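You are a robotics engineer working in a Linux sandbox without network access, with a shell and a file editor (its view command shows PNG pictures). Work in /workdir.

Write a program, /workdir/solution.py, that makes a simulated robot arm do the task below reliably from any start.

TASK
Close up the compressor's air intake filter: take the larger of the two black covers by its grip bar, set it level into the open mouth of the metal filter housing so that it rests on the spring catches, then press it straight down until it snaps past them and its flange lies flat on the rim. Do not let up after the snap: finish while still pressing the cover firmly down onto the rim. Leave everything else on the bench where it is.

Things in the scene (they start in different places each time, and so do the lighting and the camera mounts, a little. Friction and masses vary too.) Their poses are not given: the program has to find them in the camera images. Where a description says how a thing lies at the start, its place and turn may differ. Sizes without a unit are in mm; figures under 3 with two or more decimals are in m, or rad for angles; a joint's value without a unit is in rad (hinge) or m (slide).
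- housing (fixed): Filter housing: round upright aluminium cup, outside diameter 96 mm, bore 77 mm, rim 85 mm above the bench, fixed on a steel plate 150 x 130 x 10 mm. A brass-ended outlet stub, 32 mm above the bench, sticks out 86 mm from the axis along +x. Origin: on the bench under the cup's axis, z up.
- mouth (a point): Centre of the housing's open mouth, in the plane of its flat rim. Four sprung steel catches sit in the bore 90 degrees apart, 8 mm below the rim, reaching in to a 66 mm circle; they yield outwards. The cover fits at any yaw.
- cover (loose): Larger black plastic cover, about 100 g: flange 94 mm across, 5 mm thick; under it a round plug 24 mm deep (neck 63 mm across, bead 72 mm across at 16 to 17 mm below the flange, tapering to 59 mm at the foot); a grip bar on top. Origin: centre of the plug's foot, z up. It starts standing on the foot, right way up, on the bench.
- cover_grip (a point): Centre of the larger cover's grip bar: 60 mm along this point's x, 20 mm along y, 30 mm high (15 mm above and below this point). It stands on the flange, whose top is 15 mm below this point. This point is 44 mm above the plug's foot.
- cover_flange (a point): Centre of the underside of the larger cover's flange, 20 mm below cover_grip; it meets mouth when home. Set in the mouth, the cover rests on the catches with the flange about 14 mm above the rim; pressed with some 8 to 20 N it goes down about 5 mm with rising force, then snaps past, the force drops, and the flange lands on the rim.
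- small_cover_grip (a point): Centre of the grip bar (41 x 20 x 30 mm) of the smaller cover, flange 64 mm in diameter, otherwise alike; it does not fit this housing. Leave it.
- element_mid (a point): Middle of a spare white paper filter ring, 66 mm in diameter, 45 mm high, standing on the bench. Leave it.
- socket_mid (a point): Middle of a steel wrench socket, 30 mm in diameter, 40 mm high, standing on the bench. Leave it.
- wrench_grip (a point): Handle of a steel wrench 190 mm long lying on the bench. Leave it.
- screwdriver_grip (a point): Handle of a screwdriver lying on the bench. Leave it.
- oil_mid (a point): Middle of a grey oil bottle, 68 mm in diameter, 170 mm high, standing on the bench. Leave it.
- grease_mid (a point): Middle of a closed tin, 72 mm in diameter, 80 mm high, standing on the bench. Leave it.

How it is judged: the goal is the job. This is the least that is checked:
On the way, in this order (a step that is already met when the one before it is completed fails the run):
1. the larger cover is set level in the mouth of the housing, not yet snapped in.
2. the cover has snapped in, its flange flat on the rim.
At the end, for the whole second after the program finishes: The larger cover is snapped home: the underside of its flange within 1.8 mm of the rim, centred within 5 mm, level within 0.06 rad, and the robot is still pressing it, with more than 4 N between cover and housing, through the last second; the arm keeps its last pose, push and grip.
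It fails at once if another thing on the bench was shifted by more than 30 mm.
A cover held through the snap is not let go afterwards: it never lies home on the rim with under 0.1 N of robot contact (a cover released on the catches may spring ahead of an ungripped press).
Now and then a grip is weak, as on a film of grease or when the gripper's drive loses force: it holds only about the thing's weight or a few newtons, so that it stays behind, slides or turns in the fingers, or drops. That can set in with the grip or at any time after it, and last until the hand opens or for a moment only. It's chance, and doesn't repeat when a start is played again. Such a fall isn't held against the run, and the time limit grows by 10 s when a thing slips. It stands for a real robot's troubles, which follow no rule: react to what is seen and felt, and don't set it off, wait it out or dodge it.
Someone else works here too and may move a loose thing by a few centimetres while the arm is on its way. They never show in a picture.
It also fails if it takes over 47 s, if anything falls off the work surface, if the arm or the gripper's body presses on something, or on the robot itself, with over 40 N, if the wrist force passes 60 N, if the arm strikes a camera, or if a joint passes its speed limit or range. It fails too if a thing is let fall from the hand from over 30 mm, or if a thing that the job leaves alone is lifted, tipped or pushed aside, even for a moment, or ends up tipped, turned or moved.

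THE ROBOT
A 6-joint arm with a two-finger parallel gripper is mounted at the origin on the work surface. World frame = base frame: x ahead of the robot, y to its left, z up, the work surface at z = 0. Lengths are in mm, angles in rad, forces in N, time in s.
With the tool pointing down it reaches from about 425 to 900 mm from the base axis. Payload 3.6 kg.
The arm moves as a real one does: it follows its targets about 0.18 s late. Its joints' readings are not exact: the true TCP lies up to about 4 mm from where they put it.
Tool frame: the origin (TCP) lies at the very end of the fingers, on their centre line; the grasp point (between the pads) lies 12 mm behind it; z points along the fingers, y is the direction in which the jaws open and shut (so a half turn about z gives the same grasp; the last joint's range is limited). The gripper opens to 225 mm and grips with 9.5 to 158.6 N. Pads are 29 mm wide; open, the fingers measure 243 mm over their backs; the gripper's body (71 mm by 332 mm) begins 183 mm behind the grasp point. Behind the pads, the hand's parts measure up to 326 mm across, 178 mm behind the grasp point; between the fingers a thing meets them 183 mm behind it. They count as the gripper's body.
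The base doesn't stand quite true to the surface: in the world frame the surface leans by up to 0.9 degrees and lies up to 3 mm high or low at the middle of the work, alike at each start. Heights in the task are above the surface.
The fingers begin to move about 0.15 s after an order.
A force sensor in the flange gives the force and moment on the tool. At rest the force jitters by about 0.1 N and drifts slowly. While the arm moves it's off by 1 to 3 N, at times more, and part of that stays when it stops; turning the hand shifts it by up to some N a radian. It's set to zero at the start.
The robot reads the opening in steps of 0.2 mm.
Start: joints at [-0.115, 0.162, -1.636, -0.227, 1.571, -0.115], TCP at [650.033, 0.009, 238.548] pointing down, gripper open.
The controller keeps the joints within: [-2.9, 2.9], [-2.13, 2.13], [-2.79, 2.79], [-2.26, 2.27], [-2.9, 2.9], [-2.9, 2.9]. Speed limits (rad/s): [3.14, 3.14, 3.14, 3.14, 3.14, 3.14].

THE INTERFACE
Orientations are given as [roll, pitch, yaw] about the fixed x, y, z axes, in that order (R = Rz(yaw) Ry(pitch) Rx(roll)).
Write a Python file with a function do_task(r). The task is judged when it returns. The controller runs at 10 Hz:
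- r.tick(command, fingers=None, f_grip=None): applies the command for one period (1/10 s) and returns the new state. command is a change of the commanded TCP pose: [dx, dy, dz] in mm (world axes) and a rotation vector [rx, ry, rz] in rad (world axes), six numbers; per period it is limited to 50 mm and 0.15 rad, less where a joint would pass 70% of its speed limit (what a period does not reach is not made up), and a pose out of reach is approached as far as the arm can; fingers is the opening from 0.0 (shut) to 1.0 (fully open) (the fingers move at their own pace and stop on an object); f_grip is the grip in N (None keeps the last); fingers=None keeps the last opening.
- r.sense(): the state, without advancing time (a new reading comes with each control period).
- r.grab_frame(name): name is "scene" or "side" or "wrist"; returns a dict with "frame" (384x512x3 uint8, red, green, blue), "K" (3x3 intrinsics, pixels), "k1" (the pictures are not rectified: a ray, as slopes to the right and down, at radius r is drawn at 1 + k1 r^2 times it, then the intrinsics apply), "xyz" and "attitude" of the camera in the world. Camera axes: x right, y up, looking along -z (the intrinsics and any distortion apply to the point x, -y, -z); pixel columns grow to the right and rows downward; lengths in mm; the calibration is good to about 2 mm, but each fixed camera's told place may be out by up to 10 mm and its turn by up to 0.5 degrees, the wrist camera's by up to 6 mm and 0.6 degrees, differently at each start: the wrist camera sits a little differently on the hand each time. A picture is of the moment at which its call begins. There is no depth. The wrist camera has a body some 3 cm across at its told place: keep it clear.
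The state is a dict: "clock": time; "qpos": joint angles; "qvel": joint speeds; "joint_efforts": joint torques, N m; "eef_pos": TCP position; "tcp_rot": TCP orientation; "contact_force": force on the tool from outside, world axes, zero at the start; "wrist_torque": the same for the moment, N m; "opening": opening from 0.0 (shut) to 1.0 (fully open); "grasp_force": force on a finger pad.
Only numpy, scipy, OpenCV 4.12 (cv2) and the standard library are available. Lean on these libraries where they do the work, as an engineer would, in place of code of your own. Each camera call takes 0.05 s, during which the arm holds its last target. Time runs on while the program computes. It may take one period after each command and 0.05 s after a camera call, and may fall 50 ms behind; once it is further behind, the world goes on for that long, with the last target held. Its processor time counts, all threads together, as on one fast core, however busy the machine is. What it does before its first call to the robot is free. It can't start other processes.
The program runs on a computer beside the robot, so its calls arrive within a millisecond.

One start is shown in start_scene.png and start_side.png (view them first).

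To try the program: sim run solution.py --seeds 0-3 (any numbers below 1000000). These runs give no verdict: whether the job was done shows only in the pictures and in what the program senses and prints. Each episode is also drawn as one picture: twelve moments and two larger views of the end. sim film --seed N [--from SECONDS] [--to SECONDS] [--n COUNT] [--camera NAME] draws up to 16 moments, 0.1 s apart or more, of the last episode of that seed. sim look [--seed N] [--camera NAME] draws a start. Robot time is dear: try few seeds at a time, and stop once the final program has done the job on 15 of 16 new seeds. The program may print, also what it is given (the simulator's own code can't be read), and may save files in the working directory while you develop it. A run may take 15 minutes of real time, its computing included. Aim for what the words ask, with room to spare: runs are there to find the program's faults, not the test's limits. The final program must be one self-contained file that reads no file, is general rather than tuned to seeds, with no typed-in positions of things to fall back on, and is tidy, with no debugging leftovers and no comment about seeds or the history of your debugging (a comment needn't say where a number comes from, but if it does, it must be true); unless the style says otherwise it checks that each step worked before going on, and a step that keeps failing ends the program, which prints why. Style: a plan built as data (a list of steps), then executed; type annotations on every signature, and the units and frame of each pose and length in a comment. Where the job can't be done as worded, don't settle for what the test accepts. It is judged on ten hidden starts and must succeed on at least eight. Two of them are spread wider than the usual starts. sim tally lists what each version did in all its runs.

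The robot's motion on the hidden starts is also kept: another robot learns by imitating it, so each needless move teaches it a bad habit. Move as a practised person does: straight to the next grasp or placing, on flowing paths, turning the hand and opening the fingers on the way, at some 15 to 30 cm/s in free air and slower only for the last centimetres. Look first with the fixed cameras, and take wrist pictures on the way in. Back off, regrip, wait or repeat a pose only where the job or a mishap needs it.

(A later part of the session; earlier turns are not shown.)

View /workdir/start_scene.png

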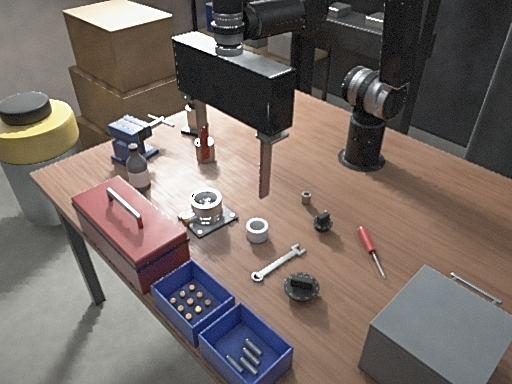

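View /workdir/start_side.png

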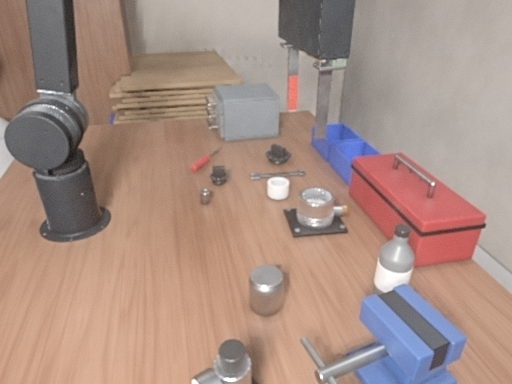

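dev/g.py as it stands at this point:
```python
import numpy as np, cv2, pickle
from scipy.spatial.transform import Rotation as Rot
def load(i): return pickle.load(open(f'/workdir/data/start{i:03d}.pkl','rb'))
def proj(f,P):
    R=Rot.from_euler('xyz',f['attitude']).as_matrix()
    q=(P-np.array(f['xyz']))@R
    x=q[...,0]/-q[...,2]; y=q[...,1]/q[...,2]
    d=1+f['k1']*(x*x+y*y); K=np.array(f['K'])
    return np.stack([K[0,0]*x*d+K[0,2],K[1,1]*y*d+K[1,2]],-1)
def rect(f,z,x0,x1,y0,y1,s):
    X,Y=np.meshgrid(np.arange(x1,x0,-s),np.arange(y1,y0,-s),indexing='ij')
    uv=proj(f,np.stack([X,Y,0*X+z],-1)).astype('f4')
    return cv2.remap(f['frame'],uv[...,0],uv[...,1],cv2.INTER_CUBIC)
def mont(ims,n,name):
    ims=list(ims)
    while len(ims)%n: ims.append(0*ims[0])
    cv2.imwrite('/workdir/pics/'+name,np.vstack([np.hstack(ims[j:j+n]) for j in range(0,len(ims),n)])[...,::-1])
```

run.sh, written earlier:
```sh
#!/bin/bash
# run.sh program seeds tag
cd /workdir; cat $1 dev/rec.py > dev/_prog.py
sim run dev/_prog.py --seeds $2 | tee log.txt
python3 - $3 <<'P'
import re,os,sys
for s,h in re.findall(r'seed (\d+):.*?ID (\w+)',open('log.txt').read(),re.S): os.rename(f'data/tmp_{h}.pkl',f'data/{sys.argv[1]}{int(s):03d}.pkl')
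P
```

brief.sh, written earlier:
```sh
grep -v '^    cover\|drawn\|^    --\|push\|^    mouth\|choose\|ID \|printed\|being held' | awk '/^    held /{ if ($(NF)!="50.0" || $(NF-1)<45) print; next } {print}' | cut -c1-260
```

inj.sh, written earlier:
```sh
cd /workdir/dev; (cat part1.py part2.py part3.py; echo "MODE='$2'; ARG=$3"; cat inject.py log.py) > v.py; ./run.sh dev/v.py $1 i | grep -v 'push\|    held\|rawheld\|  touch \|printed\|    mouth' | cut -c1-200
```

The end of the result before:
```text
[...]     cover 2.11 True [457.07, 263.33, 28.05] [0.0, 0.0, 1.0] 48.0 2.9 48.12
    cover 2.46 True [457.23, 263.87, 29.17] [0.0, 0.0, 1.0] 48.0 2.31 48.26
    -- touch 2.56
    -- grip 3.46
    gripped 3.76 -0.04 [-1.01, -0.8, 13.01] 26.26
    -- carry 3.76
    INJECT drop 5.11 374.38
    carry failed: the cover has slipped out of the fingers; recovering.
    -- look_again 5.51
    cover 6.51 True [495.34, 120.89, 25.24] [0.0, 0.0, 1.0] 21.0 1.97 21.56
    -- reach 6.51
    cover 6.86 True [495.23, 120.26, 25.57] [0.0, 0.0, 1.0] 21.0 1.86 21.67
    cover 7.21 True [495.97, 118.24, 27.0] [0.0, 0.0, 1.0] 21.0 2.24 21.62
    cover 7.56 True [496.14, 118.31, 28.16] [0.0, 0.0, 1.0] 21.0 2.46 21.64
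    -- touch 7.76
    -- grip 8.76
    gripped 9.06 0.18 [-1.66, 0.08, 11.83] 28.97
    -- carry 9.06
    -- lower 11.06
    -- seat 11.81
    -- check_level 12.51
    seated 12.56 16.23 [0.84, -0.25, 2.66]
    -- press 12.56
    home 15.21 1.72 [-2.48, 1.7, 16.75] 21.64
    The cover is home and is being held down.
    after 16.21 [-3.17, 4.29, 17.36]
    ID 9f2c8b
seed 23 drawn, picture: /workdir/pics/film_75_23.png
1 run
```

```bash
cd /workdir/dev; python3 - <<'E'
from g import *
np.set_printoptions(precision=1,suppress=True,linewidth=200)
d=pickle.load(open(f'../data/i020.pkl','rb'))
for s,c in zip(d['states'],d['cmds']):
    if 6<s['clock']: print(f"{s['clock']:.2f}",s['eef_pos'],s['contact_force'],f"{s['opening']*225:.1f}",np.array(c[0][:3]))
E
cd ..; sim film --seed 20 --from 6.2 --to 6.9 --n 8 --camera wrist
```

```text
6.03 [537.6 -76.3 126.9] [-3.5 -2.4 -0.8] 19.9 [  6.6 -15.6  -0.2]
6.18 [ 549.9 -103.1  127.8] [-3.  -1.2 -0.1] 19.9 [  6.9 -16.3  -0.1]
6.28 [ 557.7 -118.2  129.8] [-2.7 -1.7  0. ] 19.9 [ 2.3 -5.4  0.2]
6.38 [ 563.3 -129.3  131.2] [-2.5 -2.7  0.2] 19.9 [ 0.4 -1.  -1.8]
6.53 [ 565.3 -136.2  129.7] [-1.7 -3.4  1.3] 24.9 [ 0.   0.  -7.7]
6.63 [ 567.1 -138.   127.4] [-4.7 -0.1  0.9] 25.9 [ 0.   0.  -6.3]
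6.73 [ 569.5 -139.3  123.7] [-7.2  2.9  9.8] 23.2 [ 0.   0.  -5.6]
picture: /workdir/pics/part_0_20.png
```

```bash
cd /workdir; sim film --seed 20 --from 6.3 --to 6.83 --n 6 --camera side
```

View /workdir/pics/part_0_20.png

```text
picture: /workdir/pics/part_1_20.png
```

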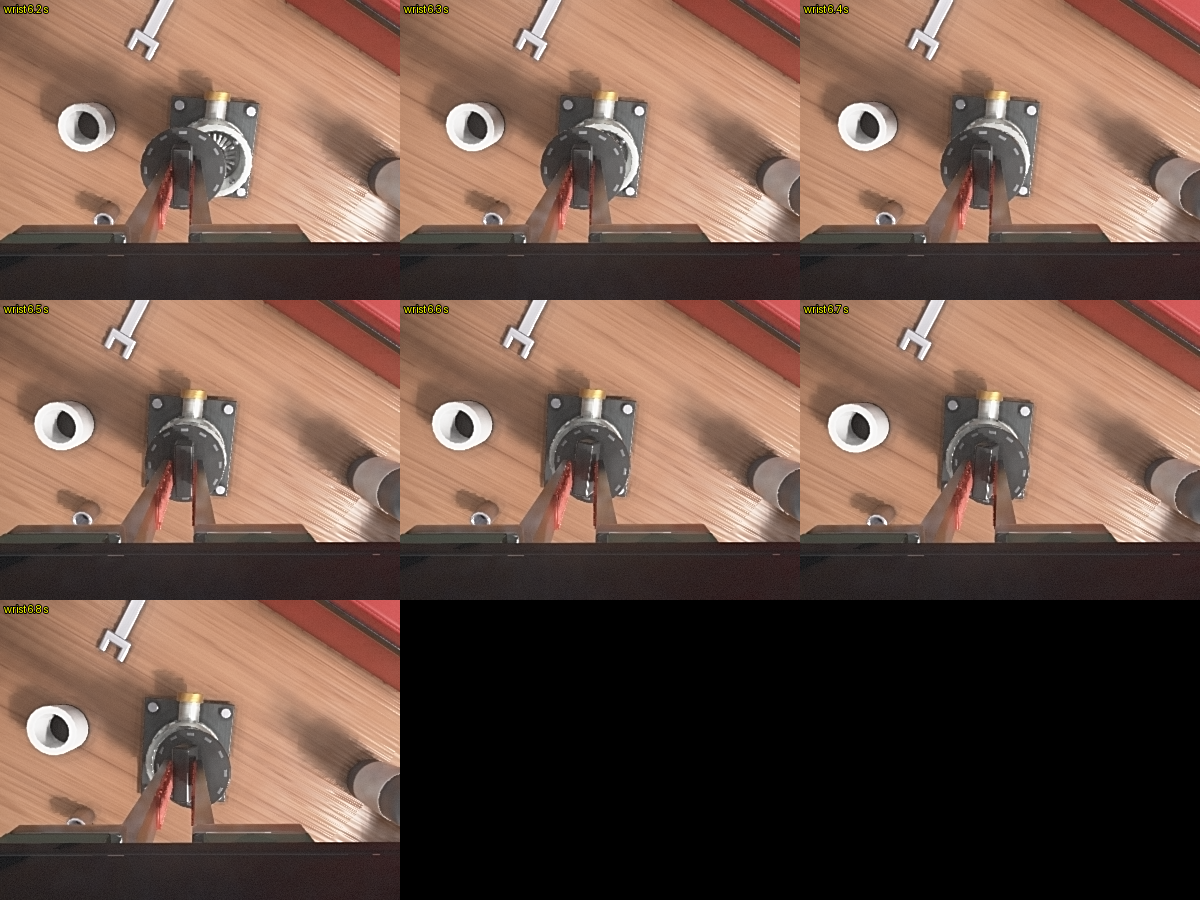

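```bash
cd /workdir/dev; cat part1.py
```

```bash
cd /workdir/dev; cat part2.py part3.py
```

```bash
cd /workdir/dev; cat log.py run.sh brief.sh inj.sh; ls; cat inj*.py; cd ..; sim tally | tail -40
```

```text
"""Close the compressor's air filter: fetch the larger cover, seat it, press it home.

Lengths are in mm, angles in rad, forces in N, times in s. "World" is the robot's base
frame (z up). "Tool" has its origin at the TCP, z along the fingers, y along the jaws' travel.
"""
from __future__ import annotations

import itertools
from collections import Counter
from dataclasses import dataclass, field
from typing import Any, Callable

import cv2
import numpy as np
from scipy.optimize import least_squares
from scipy.spatial import KDTree
from scipy.spatial.transform import Rotation

cv2.setNumThreads(1)
Array = np.ndarray

# The parts (mm). Heights are above the bench, with the cover standing on its foot.
FLANGE_RADIUS = 47.0
FLANGE_TOP = 29.0
FLANGE_THICKNESS = 5.0
BAR_HEIGHT = 30.0  # above the flange's top
BAR_LENGTH = 60.0
BAR_WIDTH = 20.0
MARK_RADIUS = 41.7  # ring of pale marks on the flange; one lies on the bar's axis
MARK_COUNT = 12
LEAST_MARKS = 6  # that must show for the ring to count as found
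RIM_HEIGHT = 85.0
RIM_OUTER_RADIUS = 48.0
RIM_INNER_RADIUS = 38.5
PLATE_TOP = 10.0
REST_GAP = 14.0  # flange's underside above the rim, with the cover on the catches

# The hand (mm, tool frame).
FULL_OPENING = 225.0
LIGHTEST_GRIP = 10.0  # N
PAD_HALF_WIDTH = 14.5
PAD_SETBACK = 6.5  # how far behind the TCP the red of a pad seems to end in the wrist picture
FINGER_THICKNESS = 9.0
FINGER_LENGTH = 190.0
BODY_HALF_DEPTH = 35.5
BLUR_DELAY = 0.006  # s by which a wrist picture trails the moving hand

UP = np.array([0.0, 0.0, 1.0])  # world frame


# ---------------------------------------------------------------- pictures

@dataclass
class View:
    """One picture, with the pose of the camera that took it."""
    image: Array  # float32 RGB
    intrinsics: Array  # 3x3, pixels
    k1: float
    position: Array  # mm, world frame
    rotation: Array  # 3x3, camera axes to world axes
    clear: Array  # float32 image: 1 where the bench can be seen, 0 where it is hidden

    @staticmethod
    def from_frame(frame: dict[str, Any]) -> View:
        image = np.asarray(frame["frame"], np.float32)
        return View(image, np.asarray(frame["K"], float), float(frame["k1"]),
                    np.asarray(frame["xyz"], float),
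                    Rotation.from_euler("xyz", frame["attitude"]).as_matrix(),
                    np.ones(image.shape[:2], np.float32))

    def project(self, points: Array) -> Array:
        """Pixels (..., 2) of points (..., 3) given in mm, world frame."""
        local = (points - self.position) @ self.rotation
        right, down = -local[..., 0] / local[..., 2], local[..., 1] / local[..., 2]
        stretch = 1.0 + self.k1 * (right * right + down * down)
        k = self.intrinsics
        return np.stack([k[0, 0] * right * stretch + k[0, 2],
                         k[1, 1] * down * stretch + k[1, 2]], -1)

    def rays(self, pixels: Array) -> Array:
        """Directions (n, 3), world frame, in which these pixels (n, 2) look."""
        slopes = cv2.undistortPoints(pixels[:, None], self.intrinsics, np.array([self.k1, 0, 0, 0]))
        return np.c_[slopes[:, 0] * [1.0, -1.0], -np.ones(len(pixels))] @ self.rotation.T

    def sample(self, points: Array) -> tuple[Array, Array]:
        """Colours and visibility at a 2-D array of points (mm, world frame)."""
        pixels = self.project(points).astype(np.float32)
        colours = cv2.remap(self.image, pixels, None, cv2.INTER_LINEAR,
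                            borderMode=cv2.BORDER_REPLICATE)
        return colours, cv2.remap(self.clear, pixels, None, cv2.INTER_LINEAR) > 0.99

    def hide(self, corners: Array) -> None:
        """Marks as hidden the convex body with these corners (mm, world frame)."""
        outline = cv2.convexHull(np.round(self.project(corners)).astype(np.int32))
        cv2.fillConvexPoly(self.clear, outline, 0.0)


def horizontal(angles: Array) -> Array:
    """Unit vectors (..., 3) in the world's xy plane at these bearings (rad)."""
    return np.stack([np.cos(angles), np.sin(angles), np.zeros_like(angles)], -1)


def wrap(angle: Any, period: float) -> Any:
    """The angle (rad) brought within half a period of zero."""
    return (angle + period / 2) % period - period / 2


def box(xs: tuple[float, float], ys: tuple[float, float], zs: tuple[float, float]) -> Array:
    """The eight corners of a box with these extents (mm, any frame)."""
    return np.array([[x, y, z] for x in xs for y in ys for z in zs])


def red_level(colours: Array) -> Array:
    """Logarithmic red: high on wood and metal, low on black plastic."""
    return np.log(colours[..., 0] + 8.0)


def blue_level(colours: Array) -> Array:
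    """Logarithmic blue: high on bright metal, low on wood."""
    return np.log(colours[..., 2] + 8.0)


def warmth(colours: Array) -> Array:
    """High on wood, lit or shaded; zero on anything grey."""
    return red_level(colours) - blue_level(colours)


def redness(colours: Array) -> Array:
    """High on the red finger pads."""
    return red_level(colours) - np.log(colours[..., 1] + 8.0)


def find_edges(view: View, points: Array, normals: Array, reach: float,
               level: Callable[[Array], Array], least: float) -> tuple[Array, Array]:
    """Where `level` rises most along each normal, within `reach` (mm) of each point.

    Points are in mm, world frame. Returns the edge points and which of them are in view
    and rise by at least `least` per mm.
    """
    spacing = 0.5  # mm
    offsets = np.arange(-reach - 1.0, reach + 1.0 + spacing / 2, spacing)
    colours, clear = view.sample(points[:, None] + normals[:, None] * offsets[:, None])
    rise = np.gradient(cv2.GaussianBlur(level(colours), (5, 1), 1.0), spacing, axis=1)
    best = 2 + rise[:, 2:-2].argmax(1)
    before, peak, after = (rise[np.arange(len(points)), best + k] for k in (-1, 0, 1))
    shift = np.clip((after - before) / np.maximum(4 * peak - 2 * (before + after), 1e-6), -1, 1)
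    found = points + normals * (offsets[best] + shift * spacing)[:, None]
    return found, clear.all(1) & (peak > least) & (peak >= np.maximum(before, after))


# ---------------------------------------------------------------- searching from above

@dataclass
class Grid:
    """Places on the bench to be scored as the axis of a round part."""
    xy: Array  # (rows, columns, 2), mm, world frame
    pitch: float  # mm between places

    @staticmethod
    def around(centre: Array, half_x: float, half_y: float, pitch: float) -> Grid:
        """A grid about `centre` (mm, world frame), `half_x` and `half_y` mm to each side."""
        axes = np.arange(-half_x, half_x, pitch), np.arange(-half_y, half_y, pitch)
        return Grid(np.stack(np.meshgrid(*axes, indexing="ij"), -1) + centre[:2], pitch)

    def at(self, z: float) -> Array:
        """The places as points at height z (mm, world frame)."""
        return np.dstack([self.xy, np.full(self.xy.shape[:2], z)])

    def kernel(self, radius: float) -> tuple[Array, Array, Array]:
        """Offsets x, y and their length (mm) for a filter of this radius (mm)."""
        count = int(radius / self.pitch) + 2
        dx, dy = np.mgrid[-count:count + 1, -count:count + 1] * self.pitch
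        return dx, dy, np.hypot(dx, dy) + 1e-6

    def circle(self, level: Array, clear: Array, radius: float) -> Array:
        """-1 to 1: how far `level` rises outwards all round a circle of this radius (mm)."""
        level = cv2.GaussianBlur(level, (0, 0), 0.7)
        gx, gy = np.gradient(level)
        scale = clear / (np.hypot(gx, gy) + 0.04)
        dx, dy, r = self.kernel(radius + 4.0)
        weight = np.exp(-0.5 * ((r - radius) / 2.0) ** 2)
        weight /= weight.sum() * r
        return (cv2.filter2D(gx * scale, -1, weight * dx, borderType=cv2.BORDER_CONSTANT)
                + cv2.filter2D(gy * scale, -1, weight * dy, borderType=cv2.BORDER_CONSTANT))

    def band(self, values: Array, inner: float, outer: float) -> Array:
        """The mean of `values` between two radii (mm)."""
        r = self.kernel(outer)[2]
        weight = ((r >= inner) & (r <= outer)).astype(float)
        return cv2.filter2D(values.astype(np.float32), -1, weight / weight.sum())

    def best(self, score: Array) -> tuple[Array, float]:
        """The best place (mm, world xy) and its score."""
        index = np.unravel_index(score.argmax(), score.shape)
        return self.xy[index], float(score[index])


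def blackness(colours: Array, clear: Array) -> Array:
    """0 to 1: colourless and darker than the bench about it."""
    red, green, blue = cv2.split(cv2.GaussianBlur(colours, (0, 0), 0.8))
    grey = (red + green + blue) / 3
    chroma = (cv2.max(red, cv2.max(green, blue)) - cv2.min(red, cv2.min(green, blue))) / (grey + 10)
    shade = grey / (np.percentile(grey[::4, ::4], 65) + 1.0)
    return np.clip((0.32 - chroma) / 0.14, 0, 1) * np.clip((1.1 - shade) / 0.35, 0, 1) * clear


def cover_score(view: View, grid: Grid, z: float) -> Array:
    """Likeness to the larger cover with its flange's top at height z (mm, world frame)."""
    colours, clear = view.sample(grid.at(z - FLANGE_THICKNESS / 2))
    black = blackness(colours, clear)
    outline = grid.circle(red_level(colours) + 2.0 * warmth(colours), clear, FLANGE_RADIUS)
    return (1.5 * outline + grid.band(black, 0.6 * FLANGE_RADIUS, FLANGE_RADIUS - 3)
            - 0.7 * grid.band(black, FLANGE_RADIUS + 5, FLANGE_RADIUS + 19))


def rim_score(view: View, grid: Grid, z: float) -> Array:
    """Likeness to the housing's bright rim at height z (mm, world frame)."""
    colours, clear = view.sample(grid.at(z))
    level = blue_level(colours)
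    return (0.7 * grid.circle(level, clear, RIM_INNER_RADIUS)
            - grid.circle(level, clear, RIM_OUTER_RADIUS))


def housing_score(view: View, grid: Grid) -> Array:
    """Likeness to the housing: a bright rim over a dark plate."""
    plate = grid.band(blackness(*view.sample(grid.at(PLATE_TOP))), RIM_OUTER_RADIUS + 4, 70.0)
    return rim_score(view, grid, RIM_HEIGHT) + 0.6 * plate


def agreed(scores: list[Array]) -> Array:
    """The first camera's scores plus the others', allowing for their calibration errors."""
    slack = cv2.getStructuringElement(cv2.MORPH_ELLIPSE, (11, 11))
    return scores[0] + sum(cv2.dilate(score, slack) for score in scores[1:])


# ---------------------------------------------------------------- measuring close up

@dataclass
class Circle:
    """An edge of a round part, as seen from above."""
    radius: float  # mm
    level: Callable[[Array], Array]  # rises across the edge, outwards if `sign` is 1
    sign: float
    thickness: float = 0.0  # mm of wall that shows below the edge on the camera's side


FLANGE_EDGES = [Circle(FLANGE_RADIUS, red_level, 1.0, FLANGE_THICKNESS)]
RIM_BLOOM = 0.15  # mm by which the bright rim's radii look too large
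RIM_EDGES = [Circle(RIM_OUTER_RADIUS + RIM_BLOOM, blue_level, -1.0),
             Circle(RIM_INNER_RADIUS + RIM_BLOOM, blue_level, 1.0)]


def fit_circles(view: View, circles: list[Circle], guess: Array,
                z_doubt: float) -> tuple[Array, float]:
    """The centre (mm, world frame) of level, concentric circles, and the share seen of them.

    `guess` is within some 5 mm; its height is good to `z_doubt` (mm).
    """
    outward = np.tile(horizontal(np.linspace(0, 2 * np.pi, 72, endpoint=False)), (len(circles), 1))
    radii = np.repeat([c.radius for c in circles], 72)
    near_side = outward @ (view.position - guess) > radii
    drops = np.repeat([c.thickness for c in circles], 72) * near_side
    centre, share = guess, 0.0
    for reach in (6.0, 2.0):
        model = centre + outward * radii[:, None] - UP * drops[:, None]
        parts = [find_edges(view, points, c.sign * outward[:72], reach, c.level, 0.035)
                 for c, points in zip(circles, np.split(model, len(circles)))]
        found, good = (np.concatenate(part) for part in zip(*parts))
        if good.sum() < 12:
            return guess, 0.0
        rays = found[good] - view.position
        slopes = rays[:, :2] / rays[:, 2:]

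        def misses(c: Array) -> Array:
            hits = view.position[:2] + slopes * (c[2] - drops[good] - view.position[2])[:, None]
            off = np.linalg.norm(hits - c[:2], axis=1) - radii[good]
            return np.append(np.arctan(off), (c[2] - guess[2]) / z_doubt)  # stray edges saturate

        fit = least_squares(misses, centre, method="lm", max_nfev=60)
        centre, share = fit.x, float(np.sum(np.abs(fit.fun[:-1]) < np.arctan(1.0)) / len(radii))
    return centre, share


def bar_bearing(view: View, top: Array) -> tuple[float, float]:
    """The bar's bearing (rad, world frame, modulo pi) and by what factor it beats any other.

    `top` is the middle of the bar's top face (mm, world frame).
    """
    bearings = np.radians(np.arange(0, 180, 3.0))
    score = np.zeros(len(bearings))
    for turn, half_span, distance, weight in ((0.0, BAR_LENGTH / 2, BAR_WIDTH / 2, 1.0),
                                              (np.pi / 2, BAR_WIDTH / 2, BAR_LENGTH / 2, 0.4)):
        along = np.linspace(-half_span + 3, half_span - 3, 18)[:, None, None]
        across = (distance + np.arange(-4.0, 3.5))[:, None]
        for side in (1.0, -1.0):
            points = (top + horizontal(bearings + turn)[:, None, None] * along
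                      + side * horizontal(bearings + turn + np.pi / 2)[:, None, None] * across)
            colours, clear = view.sample(points.reshape(len(bearings), -1, 3))
            grey = np.log(colours.mean(-1) + 8.0).reshape(points.shape[:3])
            clear = clear.reshape(grey.shape).all(-1, keepdims=True)
            steps = np.clip(np.diff(grey, axis=-1), -0.08, 0.08) * clear
            score += weight * np.abs(steps.sum(1) / np.maximum(clear.sum(1), 9)).mean(-1)
    best = bearings[score.argmax()]
    rival = score[np.abs(wrap(bearings - best, np.pi)) > 0.35].max()
    return float(best), float(score.max() / (rival + 1e-9))


def pale_specks(view: View) -> Array:
    """Pixels (n, 2) of the small pale spots on black ground."""
    ground = cv2.morphologyEx(cv2.GaussianBlur(view.image, (0, 0), 0.6), cv2.MORPH_OPEN,
                              np.ones((7, 7), np.uint8))
    height = cv2.GaussianBlur(blue_level(view.image), (0, 0), 0.6) - blue_level(ground)
    count, labels, stats, _ = cv2.connectedComponentsWithStats((height > 0.25).astype(np.uint8))
    rows, columns = np.nonzero(labels)
    owner, weight = labels[rows, columns], (height[rows, columns] - 0.24) ** 2

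    def mean(values: Array) -> Array:
        return np.bincount(owner, weight * values, count)[1:] / np.bincount(owner, weight, count)[1:]

    area = stats[1:, cv2.CC_STAT_AREA]
    keep = ((area >= 4) & (area <= 70) & (mean(view.clear[rows, columns]) > 0.99)
            & (np.abs(mean(warmth(ground[rows, columns]))) < 0.25))
    return np.stack([mean(columns), mean(rows)], -1)[keep]


@dataclass
class Flange:
    """The pose of the larger cover's flange, world frame."""
    centre: Array  # mm, the middle of its top
    normal: Array
    mark: float  # rad, the bearing of one of the marks

    @property
    def tilt(self) -> float:
        """Its angle (rad) from level."""
        return float(np.arccos(self.normal[2]))


def find_flange(view: View) -> Flange | None:
    """Finds the larger cover, wherever it is in a wrist picture, by its ring of pale marks."""
    pixels = pale_specks(view)
    if len(pixels) < LEAST_MARKS:
        return None
    rays = view.rays(pixels)
    spots = (rays[:, 0] + 1j * rays[:, 1]) / -rays[:, 2]  # on a level plane 1 mm below the camera
    # Any two spots, taken as marks a sixth of a turn apart, are one radius apart and fix a ring.
    depths = MARK_RADIUS / (np.abs(spots[:, None] - spots) + 1e-9)
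    first, second = np.nonzero((depths > 280.0) & (depths < view.position[2]))
    if len(first) == 0:
        return None
    turns = np.exp(2j * np.pi * np.arange(MARK_COUNT) / MARK_COUNT)
    arms = (spots[second] - spots[first]) / (turns[MARK_COUNT // 6] - 1.0)
    rings = (spots[first] - arms)[:, None] + arms[:, None] * turns
    gaps, nearest = KDTree(np.c_[spots.real, spots.imag]).query(np.dstack([rings.real, rings.imag]))
    matches = np.maximum(1.0 - (gaps / (0.13 * np.abs(arms[:, None]))) ** 2, 0.0)
    best = matches.sum(1).argmax()
    found = matches[best] > 0.0
    if found.sum() < LEAST_MARKS:
        return None
    angles = np.angle(arms[best] * turns[found])
    marks, seen = MARK_RADIUS * horizontal(angles), pixels[nearest[best, found]]
    middle = rings[best].mean()
    start = view.position + np.array([middle.real, middle.imag, -1.0]) * depths[first[best], second[best]]

    def misses(pose: Array, stiffness: float) -> Array:
        """Pixel errors for a middle (mm) and rotation vector (world frame), and a pull to level."""
        off = view.project(pose[:3] + Rotation.from_rotvec(pose[3:]).apply(marks)) - seen
        return np.append(np.arctan(2.0 * off), stiffness * pose[3:5])  # stray spots saturate

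    # The flange is taken to be level unless that leaves more than one mark unexplained.
    for stiffness, needed in ((100.0, max(len(marks) - 1, LEAST_MARKS)), (2.0, LEAST_MARKS)):
        fit = least_squares(misses, np.append(start, np.zeros(3)), args=(stiffness,), method="lm",
                            x_scale=[1.0, 1.0, 1.0, 0.02, 0.02, 0.02], max_nfev=150)
        errors = np.tan(np.abs(fit.fun[:-2])).reshape(-1, 2).max(1) / 2.0  # pixels
        if np.sum(errors < 0.6) >= needed and fit.x[2] > FLANGE_TOP / 3:
            normal = Rotation.from_rotvec(fit.x[3:]).apply(UP)
            return Flange(fit.x[:3], normal, float(angles[0] + fit.x[5]))
    return None


class WristCamera:
    """The wrist camera, with its place on the hand corrected by its view of the pads."""

    def __init__(self, frame: dict[str, Any], state: dict[str, Any]) -> None:
        view = View.from_frame(frame)
        tool_axes = Rotation.from_euler("xyz", state["tcp_rot"]).as_matrix()
        self.told_place = (view.position - state["eef_pos"]) @ tool_axes  # mm, tool frame
        self.mount = tool_axes.T @ view.rotation  # camera axes to tool axes
        self.place = self.told_place  # mm, tool frame
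        view.position, view.rotation = self.told_place, self.mount
        self._match_pads(view, state["opening"] * FULL_OPENING)

    def _match_pads(self, view: View, opening: float) -> None:
        """Fits the camera's place to the pads' outlines; `view` is posed in the tool frame."""
        points, normals = [], []
        for y in (-opening / 2, opening / 2):
            for x in np.linspace(-11, 11, 24):
                points.append([x, y, -PAD_SETBACK])
                normals.append([0.0, 0.0, -1.0])
            for z in np.linspace(-14, -66, 14):
                for side in (-1.0, 1.0):
                    points.append([side * PAD_HALF_WIDTH, y, z])
                    normals.append([-side, 0.0, 0.0])
        points, normals = np.array(points), np.array(normals)
        for reach in (14.0, 4.0):
            span = np.where(normals[:, 2:] != 0, 2.0, 1.0)  # the tips' edges are foreshortened
            found, good = find_edges(view, points, normals * span, reach, redness, 0.03)
            if good.sum() < len(points) / 2:
                return
            rays = (found - view.position)[good]

            def misses(place: Array) -> Array:
                hits = place + rays * ((points[good, 1] - place[1]) / rays[:, 1])[:, None]
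                return np.sum((hits - points[good]) * (normals / span)[good], axis=1)

            fit = least_squares(misses, view.position, loss="soft_l1", f_scale=0.4)
            view.position = fit.x
        if np.linalg.norm(view.position - self.told_place) < 15.0:
            self.place = view.position

    def view(self, frame: dict[str, Any], opening: float,
             velocity: Array) -> tuple[View, Array, Array]:
        """The picture with the hand masked out, the TCP (mm, world frame) and the tool's axes.

        `opening` is the gap between the pads (mm), `velocity` the hand's (mm/s, world frame).
        """
        view = View.from_frame(frame)
        axes = view.rotation @ self.mount.T
        tcp = view.position - axes @ self.told_place - BLUR_DELAY * velocity
        view.position = tcp + axes @ self.place
        depth, half = PAD_HALF_WIDTH + 2.0, opening / 2
        parts = [box((-depth, depth), (side * (half - 2.0), side * (half + FINGER_THICKNESS + 2.0)),
                     (2.0, -FINGER_LENGTH)) for side in (-1.0, 1.0)]
        parts.append(box((-BODY_HALF_DEPTH, BODY_HALF_DEPTH), (-130.0, 130.0),
                         (14.0 - FINGER_LENGTH, -FINGER_LENGTH)) - [10.0, 0.0, 0.0])
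        for corners in parts:
            view.hide(tcp + corners @ axes.T)
        return view, tcp, axes
```

```text


# ---------------------------------------------------------------- moving

PERIOD = 0.1  # s
MEAN_SPEED = 200.0  # mm/s over a stroke in free air; the peak is half as much again
MEAN_TURN_RATE = 0.95  # rad/s
INNER_REACH = 432.0  # mm from the base axis; paths bend round this
MOST_SIDE_LEAD = 4.0  # mm that the target may lie beside the TCP in contact
MOST_WRIST_TURN = 2.55  # rad between the hand's yaw and the arm's bearing


def orientation(pose: Array) -> Rotation:
    """Tool axes to world axes for a pose.

    A pose is, in the world frame: the TCP's x, y, z (mm), the yaw (rad) of the tool pointing
    down, and the angles (rad) by which the hand's upper end then leans towards x and y.
    """
    lean = Rotation.from_rotvec([-pose[5], pose[4], 0.0])
    return lean * Rotation.from_euler("xyz", [np.pi, 0.0, pose[3]])


def raised(pose: Array, z: float) -> Array:
    """The same pose (world frame) with the TCP at height z (mm)."""
    return np.array([*pose[:2], z, *pose[3:]])


@dataclass
class Stroke:
    """A smooth change of pose. Overlapping strokes add up to a flowing path."""
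    change: Array  # of the pose: mm and rad, world frame
    start: float  # s
    duration: float  # s

    def done_by(self, time: float) -> Array:
        u = np.clip((time - self.start) / self.duration, 0.0, 1.0)
        return self.change * u * u * (3 - 2 * u)


class Arm:
    """The arm and gripper, led along a path of strokes between poses (see `orientation`)."""

    def __init__(self, robot: Any) -> None:
        self.robot = robot
        self.state = robot.sense()
        self.commanded = np.array([*self.state["eef_pos"], self.state["tcp_rot"][2], 0.0, 0.0])
        self.origin = self.commanded.copy()
        self.strokes: list[Stroke] = []
        self.velocity = np.zeros(3)  # mm/s, world frame
        self.jaws: float | None = None  # mm
        self.grip: float | None = None  # N

    @property
    def now(self) -> float:
        return float(self.robot.sense()["clock"])

    @property
    def tcp(self) -> Array:
        """The measured TCP (mm, world frame)."""
        return np.asarray(self.state["eef_pos"])

    @property
    def axes(self) -> Array:
        """Tool axes to world axes, as commanded."""
        return orientation(self.commanded).as_matrix()

    @property
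    def force(self) -> Array:
        """The force on the tool (N, world frame)."""
        return np.asarray(self.state["contact_force"])

    @property
    def opening(self) -> float:
        """The measured gap between the pads (mm)."""
        return float(self.state["opening"] * FULL_OPENING)

    @property
    def goal(self) -> Array:
        """The pose at which the present strokes end."""
        return self.origin + sum(stroke.change for stroke in self.strokes)

    @property
    def time_left(self) -> float:
        """Time (s) until the present strokes end."""
        now = self.now
        return max([0.0] + [stroke.start + stroke.duration - now for stroke in self.strokes])

    def move(self, goal: Array, least_time: float = 0.0, delay: float = 0.0) -> None:
        """Adds the stroke that makes the path end at the pose `goal`."""
        change = goal - self.goal
        distance = float(np.linalg.norm(change[:3]))
        duration = max(least_time, distance / MEAN_SPEED, 0.07 * distance ** 0.5,
                       np.linalg.norm(change[3:]) / MEAN_TURN_RATE, PERIOD)
        self.strokes.append(Stroke(change, self.now + delay, duration))

    def halt(self) -> None:
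        """Drops the rest of the path."""
        self.origin, self.strokes = self.commanded.copy(), []

    def lean(self, lead: float, sideways: Array | float = 0.0) -> float:
        """Aims `lead` mm below the measured TCP for one period; returns the descent (mm).

        The free arm creeps down, the blocked arm pushes like a spring. `sideways` shifts the
        aim (mm, world xy).
        """
        place = self.tcp
        aside = self.commanded[:2] + sideways - place[:2]
        aside /= max(1.0, np.linalg.norm(aside) / MOST_SIDE_LEAD)
        self.halt()
        self.origin[:3] = place + np.append(aside, -lead)
        self.step()
        return float(place[2] - self.tcp[2])

    def step(self) -> None:
        """Follows the path for one period."""
        time = self.now + PERIOD
        pose = self.origin + sum(stroke.done_by(time) for stroke in self.strokes)
        pose[:2] *= max(1.0, min(INNER_REACH, np.hypot(*self.goal[:2])) / np.hypot(*pose[:2]))
        change = pose - self.commanded
        change /= max(1.0, np.linalg.norm(change[:3]) / 48.0, np.linalg.norm(change[3:]) / 0.145)
        turn = orientation(self.commanded + change) * orientation(self.commanded).inv()
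        self.commanded = self.commanded + change
        fingers = None if self.jaws is None else self.jaws / FULL_OPENING
        place, clock = self.tcp, self.state["clock"]
        self.state = self.robot.tick([*change[:3], *turn.as_rotvec()], fingers=fingers, f_grip=self.grip)
        self.velocity = (self.tcp - place) / (self.state["clock"] - clock)

    def caught_up(self, lag: float) -> bool:
        """Whether the path has ended and the TCP is within `lag` mm of its end's height."""
        return self.time_left < 1e-3 and abs(self.tcp[2] - self.commanded[2]) <= lag

    def finish(self) -> None:
        """Follows the path to its end."""
        while self.time_left > 1e-3:
            self.step()


# ---------------------------------------------------------------- what is known

APPROACH_OPENING = 64.0  # mm; the fingers stay within the flange's outline
HOVER = 70.0  # mm, fingertips above the flange as the hand turns into its descent
TIP_GAP = 2.0  # mm, fingertips above the flange where they start to feel for it
LOOK_HEIGHT = 170.0  # mm, world z of the TCP when a lost cover is looked for
GRIP_FORCE = 25.0  # N; light enough for the rim to turn the cover flat between the pads
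CARRYING_GRIP = 10.0  # N, the least felt on a pad with which the cover is lifted
CARRY_GAP = 46.0  # mm, flange's underside above the rim in transit; the plug hangs 24 mm lower
ENTRY_GAP = 20.5  # mm, the same where the arm starts to feel its way down
HOME_GAP = 5.0  # mm, the most that is measured with the flange on the rim; the snap is near 9
VIEW_SECTOR = 1.7  # rad to each side of the tool's x in which the hand does not hide the housing
OUTWARD_SWING = 1.3  # mm that the arm strays away from its base as it comes down and presses
CREEP_LEAD = 3.4  # mm that the target runs ahead of the TCP on the way to the catches
LANDING_LEAD = 2.2  # mm, the same on the way to the rim, which does not yield
TOUCH_LEAD = 2.7  # mm, the same for the fingertips on their way to the flange
RESTING_LEAD = 1.0  # mm, the same for staying in light contact
TOUCH_FORCE = 2.5  # N, well short of the snap
BUMP_FORCE = 12.0  # N that stops a move meant to be free
SNAP_FORCE = 31.0  # N, the most that is spent on the catches
HOLD_FORCE = 16.0  # N, the least that is kept on the rim
MOST_LOAD = 42.0  # N in any direction; beyond it the arm eases off
LEAST_SLIDE = 3.5  # mm out of the fingers that the wrist camera can tell from none
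MOST_TILT = 0.08  # rad, as measured, for the cover to count as level
MOST_LEAN = 0.45  # rad that the hand leans to meet a tilted cover
TICKS_PER_PICTURE = 3
WORK_AREA = Grid.around(np.array([600.0, 0.0]), 330.0, 540.0, 3.0)  # the bench within reach


class Mishap(Exception):
    """A step's check did not hold; the message says why."""


class NothingFound(Mishap):
    """The first look does not show the parts."""


class CoverLost(Mishap):
    """The cover is not, or not properly, in the hand, and it is safe to open the fingers."""


class WeakGrip(Mishap):
    """The bar is between the pads, still standing, but they squeeze too weakly to lift it."""


class MouthMissed(Mishap):
    """The cover is in the hand but cannot be brought into the mouth."""


class CoverTilted(Mishap):
    """The cover has turned between the pads and does not sit level on the catches."""


class NotHome(Mishap):
    """The cover is in the mouth but is not seen to lie on the rim."""


@dataclass
class Job:
    """The robot and what is known of the cover and the housing."""
    arm: Arm
    camera: WristCamera = field(init=False)
    cover: Array = field(init=False)  # middle of the flange's top, unheld; mm, world frame
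    normal: Array = field(init=False)  # of the flange, unheld; world frame
    bar: float = field(init=False)  # the grip bar's bearing; rad, world frame
    mouth: Array = field(init=False)  # mm, world frame
    mouth_seen: bool = False  # whether the wrist camera has measured the mouth
    held: Array = field(init=False)  # middle of the flange's top in the hand; mm, tool frame
    held_lean: float = 0.0  # rad that the cover has turned between the pads, top towards tool x
    force_zero: Array = field(init=False)  # N, world frame: the reading just before contact

    def picture(self) -> tuple[View, Array, Array]:
        """A wrist picture, with the TCP (mm, world frame) and the tool's axes at that moment."""
        arm = self.arm
        return self.camera.view(arm.robot.grab_frame("wrist"), arm.opening, arm.velocity)

    @property
    def flange_gap(self) -> float:
        """Height (mm) of the held cover's flange above the rim."""
        flange_top = self.arm.tcp + self.arm.axes @ self.held
        return float(flange_top[2] - FLANGE_THICKNESS - self.mouth[2])

    @property
    def load(self) -> Array:
        """The force of contact on the hand (N, world frame)."""
        return self.arm.force - self.force_zero

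    @property
    def cover_in_mouth(self) -> bool:
        """Whether the cover stood in the housing when it was last seen unheld."""
        return bool(np.linalg.norm((self.cover - self.mouth)[:2]) < 15.0)


def choose_cover(job: Job, views: list[View]) -> None:
    """Takes the likeliest place on the bench as the larger cover's; `views[0]` is the scene's."""
    scores = agreed([cover_score(view, WORK_AREA, FLANGE_TOP) for view in views])
    free = np.linalg.norm(WORK_AREA.xy - job.mouth[:2], axis=-1) > 105.0
    place, score = WORK_AREA.best(scores * free)
    LOG('choose', place, score)
    job.cover, job.normal = np.append(place, FLANGE_TOP), UP
    job.bar = bar_bearing(views[0], job.cover + BAR_HEIGHT * UP)[0]


def spot_cover(job: Job, view: View) -> bool:
    """Updates the unheld cover's pose from a wrist picture; False if it is not clearly seen.

    The marks show it anywhere; failing them, its outline shows it near where it was.
    """
    flange = find_flange(view)
    if flange is not None:
        job.cover, job.normal = flange.centre, flange.normal if flange.tilt > MOST_TILT else UP
    else:
        grid = Grid.around(job.cover, 130.0, 130.0, 2.0)
        place, score = grid.best(cover_score(view, grid, job.cover[2]))
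        centre, share = fit_circles(view, FLANGE_EDGES, np.append(place, job.cover[2]), 3.0)
        if score < 1.3 or share < 0.5:
            return False
        job.cover = centre
    bar, lead = bar_bearing(view, job.cover + BAR_HEIGHT * job.normal)
    if lead > 1.5:
        job.bar = bar
    if flange is not None:
        job.bar += wrap(flange.mark - job.bar, 2 * np.pi / MARK_COUNT)
    LOG('cover', job.arm.now, flange is not None, job.cover, job.normal, np.degrees(bar), lead, np.degrees(job.bar))
    return True


def spot_mouth(job: Job, view: View) -> None:
    """Updates the mouth's place from a wrist picture, if enough of the rim shows in it."""
    grid = Grid.around(job.mouth, 90.0, 90.0, 2.0)
    near = np.linalg.norm(grid.xy - job.mouth[:2], axis=-1) < (12.0 if job.mouth_seen else 36.0)
    place, score = grid.best(np.where(near, rim_score(view, grid, job.mouth[2]), -np.inf))
    if score < 0.45:
        return
    z_doubt = 1.5 if job.mouth_seen else 3.0  # mm
    centre, share = fit_circles(view, RIM_EDGES, np.append(place, job.mouth[2]), z_doubt)
    LOG('mouth', job.arm.now, score, centre, share, np.linalg.norm((job.arm.tcp-centre)[:2]))
    if share > 0.42:
        job.mouth, job.mouth_seen = centre, True


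def spot_held_cover(job: Job, view: View, tcp: Array, axes: Array) -> bool:
    """Updates the cover's pose in the hand (TCP in mm, world frame); False if it is not seen."""
    flange = find_flange(view)
    if flange is None:
        LOG('held?', job.arm.now)
        return False
    place = (flange.centre - tcp) @ axes
    if place[2] > BAR_HEIGHT or abs(place[0]) > BAR_LENGTH:
        raise CoverLost("the cover has slipped out of the fingers")
    LOG('rawheld', place)
    if place[2] < LEAST_SLIDE:  # still against the fingertips, which fix its distance better
        sight = place - job.camera.place
        place = place - sight * place[2] / sight[2]
    lean = float(np.clip(flange.normal @ axes[:, 0], -MOST_LEAN, MOST_LEAN))
    job.held, job.held_lean = place, lean if abs(lean) > MOST_TILT else 0.0
    LOG('held', job.arm.now, job.held, flange.tilt, job.arm.opening, job.arm.state['grasp_force'], job.arm.grip)
    return True


def viewing_yaw(job: Job, yaw: float) -> float:
    """The hand's yaw (rad) nearest to `yaw` that keeps the housing in view during the carry."""
    if job.cover_in_mouth:
        return yaw
    way = job.mouth - job.cover
    off = wrap(yaw - np.arctan2(way[1], way[0]), 2 * np.pi)
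    turned = yaw - off + np.clip(off, -VIEW_SECTOR, VIEW_SECTOR)
    bearing = np.arctan2(job.mouth[1], job.mouth[0])
    return float(np.clip(turned, bearing - MOST_WRIST_TURN, bearing + MOST_WRIST_TURN))


def over_cover(job: Job, height: float) -> Array:
    """The pose (world frame) with the fingertips `height` mm above the flange, across the bar.

    Of the two ways round it takes the one with the least turning, now and in the carry.
    """
    bearing = np.arctan2(job.cover[1], job.cover[0])
    yaws = [y for y in job.bar + np.pi * np.arange(-3, 4) if abs(y - bearing) < MOST_WRIST_TURN]
    yaw = min(yaws, key=lambda y: abs(y - job.arm.goal[3]) + abs(viewing_yaw(job, y) - y))
    lean = job.normal[:2] / max(1.0, np.linalg.norm(job.normal[:2]) / MOST_LEAN)
    return np.array([*(job.cover + height * job.normal), yaw, *lean])


def over_mouth(job: Job, gap: float, yaw: float) -> Array:
    """The pose (world frame) that holds the cover level, its flange `gap` mm above the mouth."""
    pose = np.array([0.0, 0.0, 0.0, yaw, *(-job.held_lean * horizontal(yaw)[:2])])
    aim = job.mouth - OUTWARD_SWING * horizontal(np.arctan2(job.mouth[1], job.mouth[0]))
    pose[:3] = aim + (gap + FLANGE_THICKNESS) * UP - orientation(pose).apply(job.held)
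    return pose


def check_grip(job: Job) -> None:
    """Fails if the bar is no longer between the pads."""
    if job.arm.opening < BAR_WIDTH - 4.0:
        raise CoverLost("the cover has left the fingers")


def give_way(load: Array, slack: float, gain: float) -> Array:
    """One period's shift (mm, world xy) with the side load (N, world frame) that centres the plug.

    The shift is `gain` mm for each newton above `slack`.
    """
    size = float(np.hypot(*load[:2]))
    return load[:2] / max(size, 1e-6) * np.clip(gain * (size - slack), 0.0, 0.8)


# ---------------------------------------------------------------- the steps

def survey(job: Job) -> None:
    """Finds the housing and the larger cover from where the arm stands."""
    robot = job.arm.robot
    views = [View.from_frame(robot.grab_frame(name)) for name in ("scene", "side")]
    frame = robot.grab_frame("wrist")
    job.camera = WristCamera(frame, robot.sense())
    views.append(job.camera.view(frame, job.arm.opening, job.arm.velocity)[0])
    place, score = WORK_AREA.best(agreed([housing_score(view, WORK_AREA) for view in views]))
    if score < 1.2:
        raise NothingFound("the housing is not to be seen")
    job.mouth = np.append(place, RIM_HEIGHT)
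    spot_mouth(job, views[2])
    choose_cover(job, views)
    spot_cover(job, views[2])
    LOG('survey', job.cover, np.degrees(job.bar), job.mouth, score, job.camera.place - job.camera.told_place)


def reach(job: Job) -> None:
    """Brings the fingers down on either side of the bar, following the cover by eye."""
    arm = job.arm
    arm.jaws = APPROACH_OPENING
    height, seen_at = HOVER, -np.inf
    arm.move(over_cover(job, height))
    deadline = arm.now + arm.time_left + 1.0
    for tick in itertools.count(1):
        arm.step()
        if tick % TICKS_PER_PICTURE == 0 and arm.tcp[2] > job.cover[2] + 20.0:
            before = job.cover
            if spot_cover(job, job.picture()[0]):
                seen_at = arm.now
                if np.linalg.norm((job.cover - before)[:2]) > 12.0:
                    height = HOVER
                arm.move(over_cover(job, height), least_time=max(0.3, arm.time_left - 0.3))
        if height == HOVER:
            if arm.now - seen_at < 0.45 and arm.time_left < 0.4 and arm.opening < 110.0:
                height = TIP_GAP
                job.force_zero = arm.force
                arm.move(over_cover(job, height), least_time=0.75)
            elif arm.now > max(deadline, seen_at + 2.0):
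                raise CoverLost("the wrist camera does not find the cover")
        elif job.load[2] > BUMP_FORCE and arm.tcp[2] > job.cover[2] + 8.0:
            raise CoverLost("the fingers landed on something")
        elif arm.time_left < 0.2:
            return


def touch(job: Job) -> None:
    """Rests the fingertips on the flange, so that the press does not hang on the pads' friction."""
    arm = job.arm
    arm.jaws = BAR_WIDTH + 7.0
    while not arm.caught_up(CREEP_LEAD + 1.0):
        arm.step()
    if job.load[2] < 2 * TOUCH_FORCE:
        job.force_zero = arm.force
    for _ in range(15):
        LOG('  touch', arm.now, arm.tcp[2]-job.cover[2], job.load, arm.opening)
        if job.load[2] > TOUCH_FORCE:
            return
        arm.lean(TOUCH_LEAD)
    raise CoverLost("the fingertips do not meet the flange")


def grip(job: Job) -> None:
    """Closes the fingers on the bar and checks that they hold it."""
    arm = job.arm
    arm.jaws, arm.grip = 0.0, GRIP_FORCE
    for _ in range(6):
        arm.lean(RESTING_LEAD)
        if arm.opening < BAR_WIDTH + 1.5 and arm.state["grasp_force"] > CARRYING_GRIP:
            break
    if abs(arm.opening - BAR_WIDTH) > 4.0:
        raise CoverLost(f"the pads did not close on the bar (opening {arm.opening:.1f} mm)")
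    if arm.state["grasp_force"] < CARRYING_GRIP:
        raise WeakGrip(f"the pads squeeze with only {arm.state['grasp_force']:.1f} N")
    job.held = (job.cover - arm.tcp) @ arm.axes * [1.0, 0.0, 0.0]
    job.held_lean = 0.0
    LOG('gripped', arm.now, arm.tcp[2]-job.cover[2], job.load, arm.state['grasp_force'])


def carry(job: Job) -> None:
    """Lifts the cover over the clutter and brings it above the mouth, measuring both on the way."""
    if job.cover_in_mouth:
        return
    arm = job.arm
    yaw = viewing_yaw(job, arm.goal[3])
    arrival = over_mouth(job, CARRY_GAP, yaw)
    beside_housing = np.linalg.norm((arrival - arm.goal)[:2]) < 180.0
    arm.move(raised(arm.goal, arrival[2]), least_time=0.75)
    arm.move(np.append(arm.goal[:3], arrival[3:]), least_time=1.0, delay=0.25)
    arm.move(arrival, least_time=1.0, delay=0.55 if beside_housing else 0.35)
    ticks = 0
    while arm.time_left > 0.1:
        arm.step()
        check_grip(job)
        ticks += 1
        distance = np.linalg.norm((arm.tcp - job.mouth)[:2])
        if distance > 50.0 and ticks >= (TICKS_PER_PICTURE if distance > 150.0 else 2):
            ticks = 0
            view, tcp, axes = job.picture()
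            spot_held_cover(job, view, tcp, axes)
            outline = (FLANGE_RADIUS + 3.0) * horizontal(np.linspace(0, 2 * np.pi, 24))
            view.hide(tcp + axes @ job.held + outline)
            spot_mouth(job, view)
            arm.move(over_mouth(job, CARRY_GAP, yaw), least_time=arm.time_left)
    if not job.mouth_seen:
        raise MouthMissed("the wrist camera did not find the housing's rim")


def lower(job: Job) -> None:
    """Brings the plug's foot into the mouth, level and just short of the catches."""
    arm = job.arm
    if job.flange_gap < HOME_GAP:
        return
    if job.flange_gap > ENTRY_GAP:
        job.force_zero = arm.force
    arm.move(over_mouth(job, ENTRY_GAP, arm.goal[3]), least_time=0.6)
    for tick in itertools.count(1):
        arm.step()
        check_grip(job)
        if job.load[2] > BUMP_FORCE and job.flange_gap > REST_GAP + 3.5:
            raise MouthMissed("the plug landed on the rim")
        if tick == 1 and spot_held_cover(job, *job.picture()):
            arm.move(over_mouth(job, ENTRY_GAP, arm.goal[3]), least_time=arm.time_left)
        if arm.caught_up(CREEP_LEAD + 2.0):
            break
    if job.load[2] < 2 * TOUCH_FORCE:
        job.force_zero = arm.force


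def seat(job: Job) -> None:
    """Feels the way down until the cover rests on the catches."""
    arm = job.arm
    for tick in range(35):
        touching = job.load[2] > TOUCH_FORCE
        if job.flange_gap < REST_GAP + (3.5 if touching else -4.0):
            return
        if touching and tick % TICKS_PER_PICTURE == 0:
            spot_held_cover(job, *job.picture())
        arm.lean(CREEP_LEAD - 0.1 * np.clip(job.load[2], 0.0, 20.0), give_way(job.load, 2.5, 0.15))
        check_grip(job)
        LOG('  push', arm.now, job.flange_gap, arm.commanded[:3] - arm.tcp, job.load)
    raise MouthMissed("the plug does not enter the mouth")


def check_level(job: Job) -> None:
    """Checks that the seated cover has not turned between the pads."""
    lean = job.held_lean
    spot_held_cover(job, *job.picture())
    LOG('seated', job.arm.now, job.flange_gap, job.load)
    if abs(job.held_lean - lean) > MOST_TILT and job.flange_gap > HOME_GAP:
        raise CoverTilted("the cover does not sit level")


def press(job: Job) -> None:
    """Presses the cover past the catches, checks that it is home and keeps it pressed there."""
    arm = job.arm
    near_rim = job.flange_gap < HOME_GAP + 1.5
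    lead, slow, final_force = RESTING_LEAD if near_rim else CREEP_LEAD, 0, HOLD_FORCE
    for _ in range(60):
        descent = arm.lean(lead, 0.0 if near_rim else give_way(job.load, 4.0, 0.06))
        if not near_rim and job.flange_gap < HOME_GAP + 1.5:
            near_rim, lead = True, min(lead, LANDING_LEAD)
        slow = slow + 1 if descent < 0.45 else 0
        total = np.linalg.norm(job.load)
        firm = job.load[2] >= (final_force if near_rim else SNAP_FORCE) or total > SNAP_FORCE + 4.0
        LOG('  push', arm.now, job.flange_gap, arm.commanded[:3] - arm.tcp, job.load, lead)
        if total > MOST_LOAD:
            lead = min(lead, RESTING_LEAD)
        elif descent > 0.7 and job.load[2] < 5.0 and job.flange_gap < REST_GAP - 1.5:
            lead = LANDING_LEAD  # the catches have given way
        elif not firm and slow >= (3 if near_rim else 1):
            lead += 0.12 if near_rim else 0.25
        if firm and slow >= 3 and descent < 0.1:
            if spot_held_cover(job, *job.picture()) and job.flange_gap < HOME_GAP:
                LOG('home', arm.now, job.flange_gap, job.load, np.degrees(arm.goal[3]))
                return
            slow, final_force = 0, SNAP_FORCE
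    raise NotHome("the flange is not seen to reach the rim")


def release(job: Job) -> None:
    """Opens the fingers a little, for a fresh grip on the standing cover."""
    job.arm.jaws = BAR_WIDTH + 14.0
    for _ in range(3):
        job.arm.step()


def look_again(job: Job) -> None:
    """Opens the hand clear of the cover and finds it anew, from higher up if need be."""
    arm = job.arm
    arm.halt()
    arm.jaws = APPROACH_OPENING
    for _ in range(3):
        arm.step()
    for height in (job.cover[2] + HOVER, LOOK_HEIGHT):
        arm.move(raised(arm.goal, max(height, arm.goal[2])))
        arm.finish()
        wrist = job.picture()[0]
        if spot_cover(job, wrist):
            return
    fixed = [View.from_frame(arm.robot.grab_frame(name)) for name in ("scene", "side")]
    choose_cover(job, [*fixed, wrist])


def stand_off(job: Job) -> None:
    """Lifts the held cover out of the way, so that the carry measures the rim afresh."""
    arm = job.arm
    arm.halt()
    above = over_mouth(job, CARRY_GAP, arm.goal[3])
    aside = 130.0 * arm.axes[:2, 1]  # mm, world xy
    arm.move(raised(arm.goal, above[2]), least_time=0.5)
    above[:2] += aside if aside @ (job.cover - job.mouth)[:2] > 0.0 else -aside
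    arm.move(above, delay=0.4)
    arm.finish()
    check_grip(job)
    job.cover, job.mouth_seen = arm.goal[:3], False


def slacken(job: Job) -> None:
    """Eases the grip, so that a jammed cover can right itself under the fingertips."""
    job.arm.grip = LIGHTEST_GRIP


# ---------------------------------------------------------------- the plan

Step = Callable[[Job], None]  # raises a Mishap unless it worked

FETCH: list[Step] = [reach, touch, grip]
FIT: list[Step] = [carry, lower, seat, check_level, press]
PLAN: list[Step] = [survey, *FETCH, *FIT]
PLAN_AFTER: dict[type[Mishap], list[Step]] = {
    NothingFound: PLAN,
    CoverLost: [look_again, *FETCH, *FIT],
    WeakGrip: [release, grip, *FIT],
    MouthMissed: [stand_off, *FIT],
    CoverTilted: [lower, seat, press],
    NotHome: [slacken, press],
}
MOST_MISHAPS: dict[type[Mishap], int] = {
    NothingFound: 2, CoverLost: 4, WeakGrip: 3, MouthMissed: 2, CoverTilted: 3, NotHome: 1}


def do_task(r: Any) -> None:
    """Carries out the plan; a mishap replaces the rest of it, until one has come too often."""
    job = Job(Arm(r))
    steps = list(PLAN)
    mishaps: Counter[type[Mishap]] = Counter()
    while steps:
        step = steps.pop(0)
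        LOG('--', step.__name__, job.arm.now)
        try:
            step(job)
        except Mishap as mishap:
            kind = type(mishap)
            mishaps[kind] += 1
            if mishaps[kind] > MOST_MISHAPS[kind]:
                print(f"Giving up: {step.__name__} keeps failing: {mishap}.")
                return
            print(f"{step.__name__} failed: {mishap}; recovering.")
            steps = list(PLAN_AFTER[kind])
    print("The cover is home and is being held down.")
```

```text
def LOG(*a):
    print(*[x if isinstance(x,(str,bool)) else np.round(x,2).tolist() for x in a])
_t0=do_task
def do_task(r):
    _t0(r)
    for _ in range(10): s=r.tick([0]*6)
    LOG('after',s['clock'],s['contact_force'])
#!/bin/bash
# run.sh program seeds tag
cd /workdir; cat $1 dev/rec.py > dev/_prog.py
sim run dev/_prog.py --seeds $2 | tee log.txt
python3 - $3 <<'P'
import re,os,sys
for s,h in re.findall(r'seed (\d+):.*?ID (\w+)',open('log.txt').read(),re.S): os.rename(f'data/tmp_{h}.pkl',f'data/{sys.argv[1]}{int(s):03d}.pkl')
P
grep -v '^    cover\|drawn\|^    --\|push\|^    mouth\|choose\|ID \|printed\|being held' | awk '/^    held /{ if ($(NF)!="50.0" || $(NF-1)<45) print; next } {print}' | cut -c1-260
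cd /workdir/dev; (cat part1.py part2.py part3.py; echo "MODE='$2'; ARG=$3"; cat inject.py log.py) > v.py; ./run.sh dev/v.py $1 i | grep -v 'push\|    held\|rawheld\|  touch \|printed\|    mouth' | cut -c1-200
_prog.py
brief.sh
cap.py
coarse.py
fly.py
g.py
inj.sh
inject.py
log.py
log8.txt
p12.py
part1.py
part2.py
part3.py
prof.py
rec.py
run.sh
t1.py
t2.py
t3.py
t4.py
t5.py
v.py
_carry=carry; _st={'done':False,'n':0}
_check=check_grip
def check_grip(job):
    a=job.arm; d=np.linalg.norm((a.tcp-job.mouth)[:2])
    if MODE=='drop':
        if not _st['done'] and d<ARG and a.tcp[2]>100:
            _st['done']=True; _st['n']=2; a.jaws=26.; LOG('INJECT drop',a.now,d)
        elif _st['n']:
            _st['n']-=1
            if not _st['n']: a.jaws=0.
    _check(job)
_lower=lower
def lower(job):
    if MODE=='off' and not _st['done']:
        _st['done']=True; job.mouth=job.mouth+np.array(ARG); job.arm.move(over_mouth(job,CARRY_GAP,job.arm.goal[3])); job.arm.finish(); LOG('INJECT off',ARG)
    _lower(job)
for _l in [PLAN,*PLAN_AFTER.values()]:
    _l[:]=[lower if f is _lower else f for f in _l]
versions 1-7: 44 runs
version 8, dev/_prog.py: 3 runs, on seeds 5-7; peak wrist force 28 N, highest fall 0 mm, largest shift of a thing to be left alone 0 mm
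version 9, dev/_prog.py: 8 runs, on seeds 8-15; peak wrist force 50 N, highest fall 0 mm, largest shift of a thing to be left alone 0 mm
version 10, dev/_prog.py: 8 runs, on seeds 8-15; peak wrist force 24 N, highest fall 0 mm, largest shift of a thing to be left alone 0 mm
version 11, dev/_prog.py: 4 runs, on seeds 15-18; peak wrist force 19 N, highest fall 0 mm, largest shift of a thing to be left alone 0 mm
version 12, dev/_prog.py: 1 runs, on seeds 19; peak wrist force 60 N, highest fall 79 mm, largest shift of a thing to be left alone 0 mm
version 13, dev/_prog.py: 1 runs, on seeds 20; peak wrist force 30 N, highest fall 7 mm, largest shift of a thing to be left alone 0 mm
version 14, dev/_prog.py: 1 runs, on seeds 21; peak wrist force 30 N, highest fall 0 mm, largest shift of a thing to be left alone 0 mm
version 15, dev/_prog.py: 1 runs, on seeds 22; peak wrist force 34 N, highest fall 0 mm, largest shift of a thing to be left alone 0 mm
version 16, dev/_prog.py: 1 runs, on seeds 19; peak wrist force 27 N, highest fall 79 mm, largest shift of a thing to be left alone 0 mm
version 17, dev/_prog.py: 1 runs, on seeds 20; peak wrist force 62 N, highest fall 10 mm, largest shift of a thing to be left alone 0 mm
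version 18, dev/_prog.py: 1 runs, on seeds 21; peak wrist force 19 N, highest fall 19 mm, largest shift of a thing to be left alone 2 mm
version 19, dev/_prog.py: 1 runs, on seeds 23; peak wrist force 18 N, highest fall 45 mm, largest shift of a thing to be left alone 2 mm
The program as it stands hasn't run.
```

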